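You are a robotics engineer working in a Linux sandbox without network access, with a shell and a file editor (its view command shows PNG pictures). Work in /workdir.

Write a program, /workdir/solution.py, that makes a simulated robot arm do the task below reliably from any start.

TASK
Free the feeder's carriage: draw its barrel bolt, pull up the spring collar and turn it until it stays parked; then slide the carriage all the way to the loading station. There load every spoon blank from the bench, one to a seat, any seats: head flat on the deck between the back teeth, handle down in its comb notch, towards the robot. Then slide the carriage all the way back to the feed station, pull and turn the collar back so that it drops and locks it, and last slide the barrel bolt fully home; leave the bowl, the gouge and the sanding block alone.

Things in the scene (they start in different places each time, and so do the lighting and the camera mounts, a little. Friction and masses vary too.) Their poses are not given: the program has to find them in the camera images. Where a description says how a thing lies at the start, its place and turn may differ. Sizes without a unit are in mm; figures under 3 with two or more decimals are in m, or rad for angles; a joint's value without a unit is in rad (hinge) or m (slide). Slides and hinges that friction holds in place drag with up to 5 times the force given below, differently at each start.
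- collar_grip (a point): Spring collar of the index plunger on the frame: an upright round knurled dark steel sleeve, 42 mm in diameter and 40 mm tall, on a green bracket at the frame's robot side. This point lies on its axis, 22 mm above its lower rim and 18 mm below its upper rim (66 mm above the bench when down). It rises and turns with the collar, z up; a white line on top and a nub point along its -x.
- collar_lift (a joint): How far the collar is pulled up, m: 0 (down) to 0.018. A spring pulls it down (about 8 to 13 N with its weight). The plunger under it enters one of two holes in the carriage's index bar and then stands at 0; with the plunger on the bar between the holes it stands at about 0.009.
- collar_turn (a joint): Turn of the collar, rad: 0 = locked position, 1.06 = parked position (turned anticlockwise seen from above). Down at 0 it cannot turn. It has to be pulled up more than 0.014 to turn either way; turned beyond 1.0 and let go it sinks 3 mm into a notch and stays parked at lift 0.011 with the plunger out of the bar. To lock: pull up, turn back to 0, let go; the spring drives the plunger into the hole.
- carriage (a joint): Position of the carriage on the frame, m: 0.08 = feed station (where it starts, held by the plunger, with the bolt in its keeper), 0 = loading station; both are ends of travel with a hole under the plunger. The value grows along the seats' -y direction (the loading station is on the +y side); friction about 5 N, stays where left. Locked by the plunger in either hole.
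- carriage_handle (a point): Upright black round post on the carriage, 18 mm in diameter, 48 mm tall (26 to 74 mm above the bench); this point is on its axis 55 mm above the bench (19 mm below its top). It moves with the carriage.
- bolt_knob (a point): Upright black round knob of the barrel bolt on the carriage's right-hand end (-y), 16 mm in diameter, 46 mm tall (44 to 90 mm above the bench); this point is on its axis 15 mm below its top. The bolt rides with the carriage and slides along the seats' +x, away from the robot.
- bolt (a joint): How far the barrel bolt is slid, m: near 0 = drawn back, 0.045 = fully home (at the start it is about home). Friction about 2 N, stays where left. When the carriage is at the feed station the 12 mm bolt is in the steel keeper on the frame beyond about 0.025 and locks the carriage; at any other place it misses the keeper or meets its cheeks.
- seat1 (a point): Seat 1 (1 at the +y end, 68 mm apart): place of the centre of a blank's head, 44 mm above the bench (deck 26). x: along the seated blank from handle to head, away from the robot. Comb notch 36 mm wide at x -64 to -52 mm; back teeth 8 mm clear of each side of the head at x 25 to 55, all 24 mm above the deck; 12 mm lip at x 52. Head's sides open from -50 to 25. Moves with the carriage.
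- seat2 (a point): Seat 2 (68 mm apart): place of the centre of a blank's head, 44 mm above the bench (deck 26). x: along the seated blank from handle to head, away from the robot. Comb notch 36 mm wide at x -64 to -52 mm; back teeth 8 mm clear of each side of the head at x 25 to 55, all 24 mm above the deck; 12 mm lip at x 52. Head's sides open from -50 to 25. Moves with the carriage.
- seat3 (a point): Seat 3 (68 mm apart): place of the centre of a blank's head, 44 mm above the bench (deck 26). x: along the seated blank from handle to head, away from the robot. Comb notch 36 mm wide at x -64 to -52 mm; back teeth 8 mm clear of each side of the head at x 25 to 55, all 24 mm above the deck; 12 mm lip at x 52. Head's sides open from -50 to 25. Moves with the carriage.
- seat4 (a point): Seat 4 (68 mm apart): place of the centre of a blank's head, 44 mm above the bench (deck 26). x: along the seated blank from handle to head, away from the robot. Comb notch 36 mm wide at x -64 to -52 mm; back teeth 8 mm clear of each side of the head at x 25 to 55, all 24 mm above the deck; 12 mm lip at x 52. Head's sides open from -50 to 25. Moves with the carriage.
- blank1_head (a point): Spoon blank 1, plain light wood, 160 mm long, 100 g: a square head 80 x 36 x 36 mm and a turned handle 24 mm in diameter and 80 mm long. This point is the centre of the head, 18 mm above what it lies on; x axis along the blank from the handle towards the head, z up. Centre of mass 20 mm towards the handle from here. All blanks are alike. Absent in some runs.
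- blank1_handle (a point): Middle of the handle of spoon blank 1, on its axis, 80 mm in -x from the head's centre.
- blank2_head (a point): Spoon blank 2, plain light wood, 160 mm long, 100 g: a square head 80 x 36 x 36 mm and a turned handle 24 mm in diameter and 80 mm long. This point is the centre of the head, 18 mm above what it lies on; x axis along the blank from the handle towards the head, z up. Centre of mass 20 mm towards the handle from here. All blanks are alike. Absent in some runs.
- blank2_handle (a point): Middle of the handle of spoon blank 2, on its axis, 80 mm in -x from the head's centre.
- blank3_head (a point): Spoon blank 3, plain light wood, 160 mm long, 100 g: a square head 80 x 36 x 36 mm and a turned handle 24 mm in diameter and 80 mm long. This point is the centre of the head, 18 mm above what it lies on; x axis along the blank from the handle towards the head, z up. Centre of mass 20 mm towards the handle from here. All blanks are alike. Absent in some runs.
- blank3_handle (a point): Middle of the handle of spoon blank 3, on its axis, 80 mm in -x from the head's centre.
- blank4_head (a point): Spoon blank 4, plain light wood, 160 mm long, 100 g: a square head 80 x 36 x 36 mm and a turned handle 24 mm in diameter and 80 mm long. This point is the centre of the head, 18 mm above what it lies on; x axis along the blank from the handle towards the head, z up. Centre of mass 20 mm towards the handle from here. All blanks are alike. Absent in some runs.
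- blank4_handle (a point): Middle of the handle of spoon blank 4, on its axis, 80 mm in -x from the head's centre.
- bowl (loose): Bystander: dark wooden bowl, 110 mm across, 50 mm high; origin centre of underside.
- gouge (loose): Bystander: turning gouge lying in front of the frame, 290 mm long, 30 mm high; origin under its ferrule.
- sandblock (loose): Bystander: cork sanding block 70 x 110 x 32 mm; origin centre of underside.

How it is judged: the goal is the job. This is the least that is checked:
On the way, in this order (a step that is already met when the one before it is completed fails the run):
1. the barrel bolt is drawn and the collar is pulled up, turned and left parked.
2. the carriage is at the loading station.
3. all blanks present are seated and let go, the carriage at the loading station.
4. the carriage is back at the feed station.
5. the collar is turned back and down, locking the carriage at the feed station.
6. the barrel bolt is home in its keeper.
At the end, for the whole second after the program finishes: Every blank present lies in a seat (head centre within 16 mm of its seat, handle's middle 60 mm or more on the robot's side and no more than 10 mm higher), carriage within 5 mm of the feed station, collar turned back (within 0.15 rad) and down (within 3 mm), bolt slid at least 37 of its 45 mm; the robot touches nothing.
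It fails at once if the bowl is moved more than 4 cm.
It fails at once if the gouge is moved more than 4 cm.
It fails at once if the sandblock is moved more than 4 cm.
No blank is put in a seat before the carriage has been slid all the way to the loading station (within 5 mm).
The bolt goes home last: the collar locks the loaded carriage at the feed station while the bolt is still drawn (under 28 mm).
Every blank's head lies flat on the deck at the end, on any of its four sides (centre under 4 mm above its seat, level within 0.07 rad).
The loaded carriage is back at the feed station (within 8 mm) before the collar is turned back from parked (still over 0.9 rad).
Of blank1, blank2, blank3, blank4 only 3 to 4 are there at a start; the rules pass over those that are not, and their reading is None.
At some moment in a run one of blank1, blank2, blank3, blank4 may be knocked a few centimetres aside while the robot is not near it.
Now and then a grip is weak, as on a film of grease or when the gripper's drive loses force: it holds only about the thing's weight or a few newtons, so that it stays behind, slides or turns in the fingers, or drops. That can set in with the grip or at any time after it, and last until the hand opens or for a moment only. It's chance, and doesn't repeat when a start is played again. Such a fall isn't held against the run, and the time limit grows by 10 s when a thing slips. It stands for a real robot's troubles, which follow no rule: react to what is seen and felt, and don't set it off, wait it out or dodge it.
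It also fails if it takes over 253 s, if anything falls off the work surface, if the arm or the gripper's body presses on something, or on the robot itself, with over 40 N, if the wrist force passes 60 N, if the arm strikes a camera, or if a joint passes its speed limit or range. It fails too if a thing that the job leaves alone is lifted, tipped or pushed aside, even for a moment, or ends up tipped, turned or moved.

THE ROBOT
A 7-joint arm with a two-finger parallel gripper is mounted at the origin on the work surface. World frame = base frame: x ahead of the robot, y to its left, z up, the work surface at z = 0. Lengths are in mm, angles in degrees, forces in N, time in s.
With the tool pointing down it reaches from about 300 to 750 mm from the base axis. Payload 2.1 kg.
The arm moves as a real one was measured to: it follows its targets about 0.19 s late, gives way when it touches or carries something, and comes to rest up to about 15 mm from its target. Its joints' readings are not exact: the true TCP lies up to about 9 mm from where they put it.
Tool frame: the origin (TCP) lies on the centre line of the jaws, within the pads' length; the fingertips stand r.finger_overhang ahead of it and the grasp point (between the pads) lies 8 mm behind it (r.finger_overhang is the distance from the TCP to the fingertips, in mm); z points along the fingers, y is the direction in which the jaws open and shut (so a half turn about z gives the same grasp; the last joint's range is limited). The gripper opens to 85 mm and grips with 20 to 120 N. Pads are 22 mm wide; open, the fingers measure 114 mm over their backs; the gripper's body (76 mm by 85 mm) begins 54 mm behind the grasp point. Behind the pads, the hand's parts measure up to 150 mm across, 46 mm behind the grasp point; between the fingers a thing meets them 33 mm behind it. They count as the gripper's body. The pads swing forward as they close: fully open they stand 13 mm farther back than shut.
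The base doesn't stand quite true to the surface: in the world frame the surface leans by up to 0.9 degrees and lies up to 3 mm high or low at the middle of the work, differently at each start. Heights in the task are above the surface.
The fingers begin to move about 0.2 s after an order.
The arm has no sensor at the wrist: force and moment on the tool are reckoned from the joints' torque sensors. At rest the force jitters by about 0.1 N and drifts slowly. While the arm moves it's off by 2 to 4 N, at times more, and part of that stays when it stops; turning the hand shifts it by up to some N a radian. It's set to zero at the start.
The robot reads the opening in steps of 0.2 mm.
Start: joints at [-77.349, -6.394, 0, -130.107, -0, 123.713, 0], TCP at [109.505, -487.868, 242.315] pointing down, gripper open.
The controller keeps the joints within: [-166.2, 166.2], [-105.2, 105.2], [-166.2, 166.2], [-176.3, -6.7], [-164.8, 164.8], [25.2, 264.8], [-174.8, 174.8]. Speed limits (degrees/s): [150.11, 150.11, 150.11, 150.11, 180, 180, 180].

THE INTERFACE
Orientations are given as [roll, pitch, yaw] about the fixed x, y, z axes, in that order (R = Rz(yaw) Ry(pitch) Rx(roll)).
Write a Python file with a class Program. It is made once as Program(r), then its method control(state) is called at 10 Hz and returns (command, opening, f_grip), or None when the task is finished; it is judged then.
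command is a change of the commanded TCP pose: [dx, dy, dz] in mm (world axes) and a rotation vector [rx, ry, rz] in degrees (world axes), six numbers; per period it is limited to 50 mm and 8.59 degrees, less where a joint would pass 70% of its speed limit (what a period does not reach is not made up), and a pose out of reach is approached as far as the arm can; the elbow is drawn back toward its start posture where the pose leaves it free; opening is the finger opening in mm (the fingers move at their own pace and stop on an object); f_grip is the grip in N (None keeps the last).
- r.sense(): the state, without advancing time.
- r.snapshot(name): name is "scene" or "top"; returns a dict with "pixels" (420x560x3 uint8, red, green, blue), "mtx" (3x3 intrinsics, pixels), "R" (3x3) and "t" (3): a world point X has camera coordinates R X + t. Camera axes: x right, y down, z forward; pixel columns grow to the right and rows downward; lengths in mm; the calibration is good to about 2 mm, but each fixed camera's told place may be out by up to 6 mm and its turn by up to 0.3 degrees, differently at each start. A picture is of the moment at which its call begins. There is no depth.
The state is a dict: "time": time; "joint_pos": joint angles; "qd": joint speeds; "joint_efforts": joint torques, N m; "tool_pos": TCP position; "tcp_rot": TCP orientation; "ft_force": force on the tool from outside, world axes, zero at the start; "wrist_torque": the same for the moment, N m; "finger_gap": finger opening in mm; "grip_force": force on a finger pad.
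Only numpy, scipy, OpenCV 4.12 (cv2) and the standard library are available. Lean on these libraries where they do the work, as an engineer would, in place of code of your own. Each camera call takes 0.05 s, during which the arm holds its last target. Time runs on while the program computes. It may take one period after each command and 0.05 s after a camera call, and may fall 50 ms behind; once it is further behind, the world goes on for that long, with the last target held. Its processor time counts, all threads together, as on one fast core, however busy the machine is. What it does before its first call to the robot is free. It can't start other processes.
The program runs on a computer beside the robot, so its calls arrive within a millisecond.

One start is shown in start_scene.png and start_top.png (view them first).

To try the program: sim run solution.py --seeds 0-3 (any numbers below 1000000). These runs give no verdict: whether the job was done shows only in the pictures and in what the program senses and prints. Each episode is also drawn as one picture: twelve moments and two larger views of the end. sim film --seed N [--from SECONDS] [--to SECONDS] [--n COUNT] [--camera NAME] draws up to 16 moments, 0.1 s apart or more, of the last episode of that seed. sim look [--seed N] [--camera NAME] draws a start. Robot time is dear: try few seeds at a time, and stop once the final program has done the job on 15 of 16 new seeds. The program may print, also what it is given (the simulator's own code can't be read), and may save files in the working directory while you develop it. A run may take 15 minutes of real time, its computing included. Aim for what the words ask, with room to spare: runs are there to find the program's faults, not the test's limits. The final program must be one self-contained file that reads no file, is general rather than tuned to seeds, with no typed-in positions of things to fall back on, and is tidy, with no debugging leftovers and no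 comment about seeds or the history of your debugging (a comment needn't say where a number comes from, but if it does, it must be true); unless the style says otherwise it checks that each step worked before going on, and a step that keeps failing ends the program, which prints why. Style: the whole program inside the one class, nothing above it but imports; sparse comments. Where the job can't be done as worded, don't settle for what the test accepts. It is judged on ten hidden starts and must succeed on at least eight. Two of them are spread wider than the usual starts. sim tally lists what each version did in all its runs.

View /workdir/start_scene.png

View /workdir/start_top.png

```bash
cd /workdir; ls -la; sim --help; sim run --help; sim look --help; sim film --help; nproc; python3 -V
```

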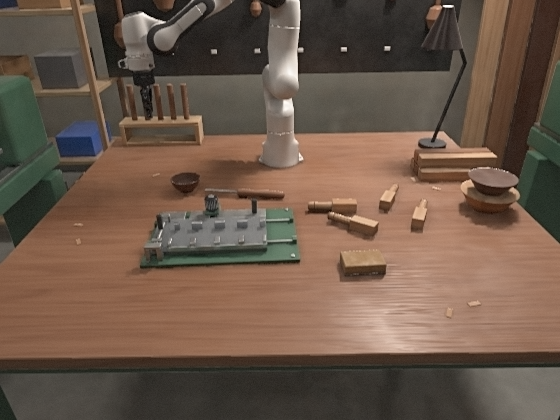

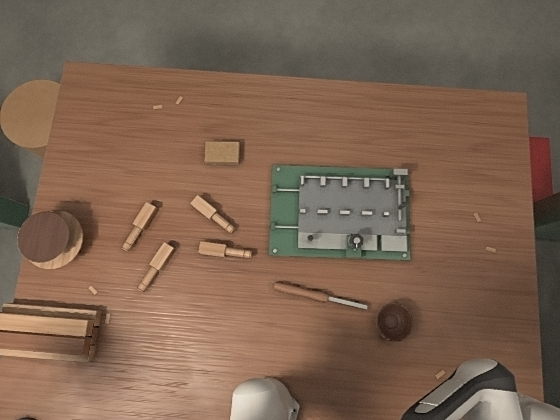

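```text
total 604
drwxr-xr-x  3 agent agent   4096 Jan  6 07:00 .
drwxr-xr-x 23 root  root    4096 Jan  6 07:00 ..
drwxr-xr-x  2 agent agent   4096 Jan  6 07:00 pics
-rw-r--r--  1 agent agent 301766 Jan  1  1970 start_scene.png
-rw-r--r--  1 agent agent 301327 Jan  1  1970 start_top.png
usage: sim [-h] {run,look,film,tally} ...

positional arguments:
  {run,look,film,tally}

options:
  -h, --help            show this help message and exit
usage: sim run [-h] [--seeds SEEDS] [--film] program

positional arguments:
  program

options:
  -h, --help     show this help message and exit
  --seeds SEEDS
  --film
usage: sim look [-h] [--seed SEED] [--camera CAMERA]

options:
  -h, --help       show this help message and exit
  --seed SEED
  --camera CAMERA
usage: sim film [-h] [--seed SEED] [--from START] [--to STOP] [--n N]
                [--camera CAMERA]

options:
  -h, --help       show this help message and exit
  --seed SEED
  --from START
  --to STOP
  --n N
  --camera CAMERA
4
Python 3.13.15
```

```bash
cd /workdir; ls pics; for s in 0 1 2; do sim look --seed $s; done; ls -la . pics; python3 -c "
import cv2
a=cv2.imread('start_top.png')[140:280,255:430];b=cv2.imread('start_scene.png')[175:280,130:315]
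cv2.imwrite('a.png',cv2.resize(a,None,fx=7,fy=7,interpolation=cv2.INTER_CUBIC));cv2.imwrite('b.png',cv2.resize(b,None,fx=7,fy=7,interpolation=cv2.INTER_CUBIC))"; python3 -c "import matplotlib, scipy; print(scipy.__version__)"; pip list 2>/dev/null
```

View /workdir/a.png

View /workdir/b.png

```text
picture: /workdir/pics/look_1.png
picture: /workdir/pics/look_2.png
picture: /workdir/pics/look_3.png
.:
total 604
drwxr-xr-x  3 agent agent   4096 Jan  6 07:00 .
drwxr-xr-x 23 root  root    4096 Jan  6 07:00 ..
drwxr-xr-x  2 agent agent   4096 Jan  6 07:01 pics
-rw-r--r--  1 agent agent 301766 Jan  1  1970 start_scene.png
-rw-r--r--  1 agent agent 301327 Jan  1  1970 start_top.png

pics:
total 904
drwxr-xr-x 2 agent agent   4096 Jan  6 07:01 .
drwxr-xr-x 3 agent agent   4096 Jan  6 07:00 ..
-rw-r--r-- 1 agent agent 298584 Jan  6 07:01 look_1.png
-rw-r--r-- 1 agent agent 311538 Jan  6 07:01 look_2.png
-rw-r--r-- 1 agent agent 301047 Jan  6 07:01 look_3.png
Traceback (most recent call last):
  File "<string>", line 1, in <module>
    import matplotlib, scipy; print(scipy.__version__)
    ^^^^^^^^^^^^^^^^^^^^^^^^
ModuleNotFoundError: No module named 'matplotlib'
```

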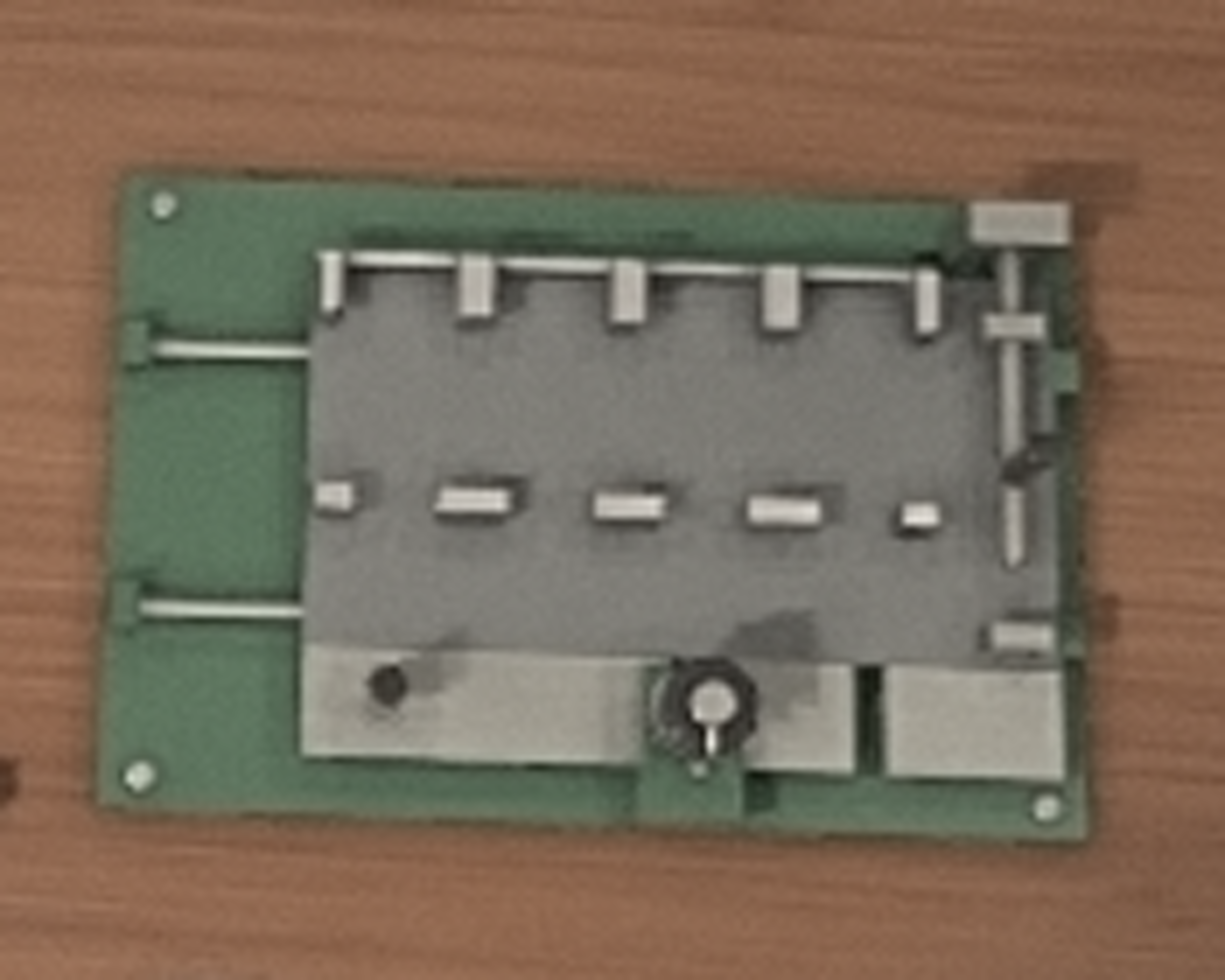

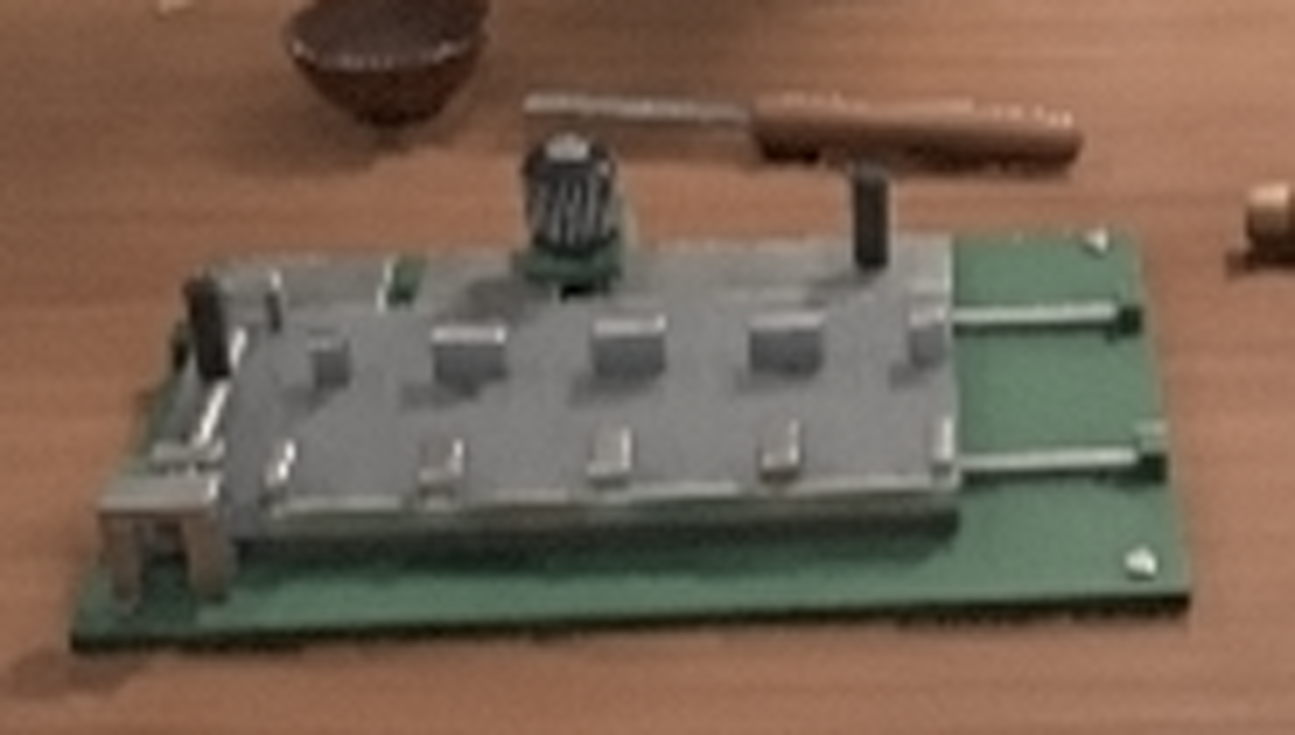

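```bash
cd /workdir; mkdir -p data; cat > grab.py <<'E'
import numpy as np, pickle, time, os
class Program:
    def __init__(s,r):
        s.r=r
    def control(s,st):
        r=s.r
        d={n:[r.snapshot(n) for _ in range(2)] for n in('top','scene')}
        d['st']=st
        k=len(os.listdir('/workdir/data'))
        pickle.dump(d,open(f'/workdir/data/g{time.time():.3f}.pkl','wb'))
        print(st, r.finger_overhang, [a for a in dir(r) if a[0]!='_'])
        for n in('top','scene'):
            c=d[n][0];print(n,c['mtx'],c['R'],-np.array(c['R']).T@c['t'])
        return None
E
time sim run grab.py --seeds 0-1; ls data pics
```

```text
seed 0: ran (1.5 s)
  peaks (forces smoothed over 0.04 s; joint_speed as a share of its limit): {'wrist_N': 0.05, 'joint_speed': 0.0}
  printed:
    {'time': 0.0, 'joint_pos': array([-7.73495484e+01, -6.28850845e+00,  4.83876187e-04, -1.30134625e+02,
            2.72474213e-06,  1.23721969e+02,  4.86397583e-04]), 'qd': array([-0.19893766, -0.09385803, -0.16415721, -0.03025827,  0.09946455,
            0.25855973, -0.0335424 ]), 'joint_efforts': array([ -0.08810533, -26.73110952,  -0.15601639,  23.21230127,
             0.66514983,   2.47860428,   0.07895841]), 'tool_pos': array([ 109.43565766, -487.5511207 ,  241.19017045]), 'tcp_rot': array([ 1.79999948e+02,  1.24147565e-01, -7.73495555e+01]), 'ft_force': array([0., 0., 0.]), 'wrist_torque': array([-0.00224233, -0.00145042, -0.00337282]), 'grip_force': 0.0, 'finger_gap': 85.491} 11.0 ['PlanningError', 'finger_overhang', 'sense', 'snapshot']
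    top [[406.32021392   0.         282.71695143]
     [  0.         406.32021392 208.37227731]
     [  0.           0.           1.        ]] [[-0.02415071 -0.99965276 -0.01054068]
     [-0.97762146  0.02581991 -0.20878124]
     [ 0.20898091  0.00526258 -0.97790556]] [ 299.24974928  -30.12715479 1276.71879854]
    scene [[434.87083033   0.         273.39057554]
     [  0.         434.87083033 211.01880709]
     [  0.           0.           1.        ]] [[ 0.00477275  0.99987699  0.0149409 ]
     [ 0.50216019  0.01052417 -0.86471058]
     [-0.86476145  0.01162977 -0.50204819]] [1701.10808039  -22.24920576  744.06184322]
seed 1: ran (1.5 s)
  peaks (forces smoothed over 0.04 s; joint_speed as a share of its limit): {'wrist_N': 0.05, 'joint_speed': 0.0}
  printed:
    {'time': 0.0, 'joint_pos': array([-7.73492466e+01, -6.28932872e+00,  5.68938341e-05, -1.30135288e+02,
            9.01837018e-05,  1.23722750e+02, -1.23734535e-04]), 'qd': array([-0.17584639, -0.00909063,  0.21409062,  0.20235997,  0.14403783,
            0.14405894,  0.09731228]), 'joint_efforts': array([  0.29422209, -26.83827829,   0.28398361,  23.2199364 ,
             0.7144483 ,   2.48519527,   0.07807257]), 'tool_pos': array([ 109.43499063, -487.55146805,  241.19328745]), 'tcp_rot': array([-1.79999931e+02,  1.23208550e-01, -7.73491164e+01]), 'ft_force': array([0., 0., 0.]), 'wrist_torque': array([ 0.00332833, -0.00761508,  0.002253  ]), 'grip_force': 0.0, 'finger_gap': 85.491} 11.0 ['PlanningError', 'finger_overhang', 'sense', 'snapshot']
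    top [[406.32021392   0.         282.71695143]
     [  0.         406.32021392 208.37227731]
     [  0.           0.           1.        ]] [[-3.87111768e-02 -9.99216236e-01 -8.26792814e-03]
     [-9.78150837e-01  3.95838228e-02 -2.04093263e-01]
     [ 2.04260578e-01  1.86590437e-04 -9.78916534e-01]] [ 297.52511821   -7.82889446 1298.23772233]
    scene [[434.87083033   0.         273.39057554]
     [  0.         434.87083033 211.01880709]
     [  0.           0.           1.        ]] [[ 0.02882672  0.99955684  0.00742618]
     [ 0.47427451 -0.00713731 -0.88034808]
     [-0.87990494  0.0288996  -0.47427007]] [1712.34211627  -36.87782847  688.86072538]
2 run
data:
g1799218878.208.pkl
g1799218878.225.pkl

pics:
look_1.png
look_2.png
look_3.png

real	0m3.309s
user	0m0.030s
sys	0m0.007s
```

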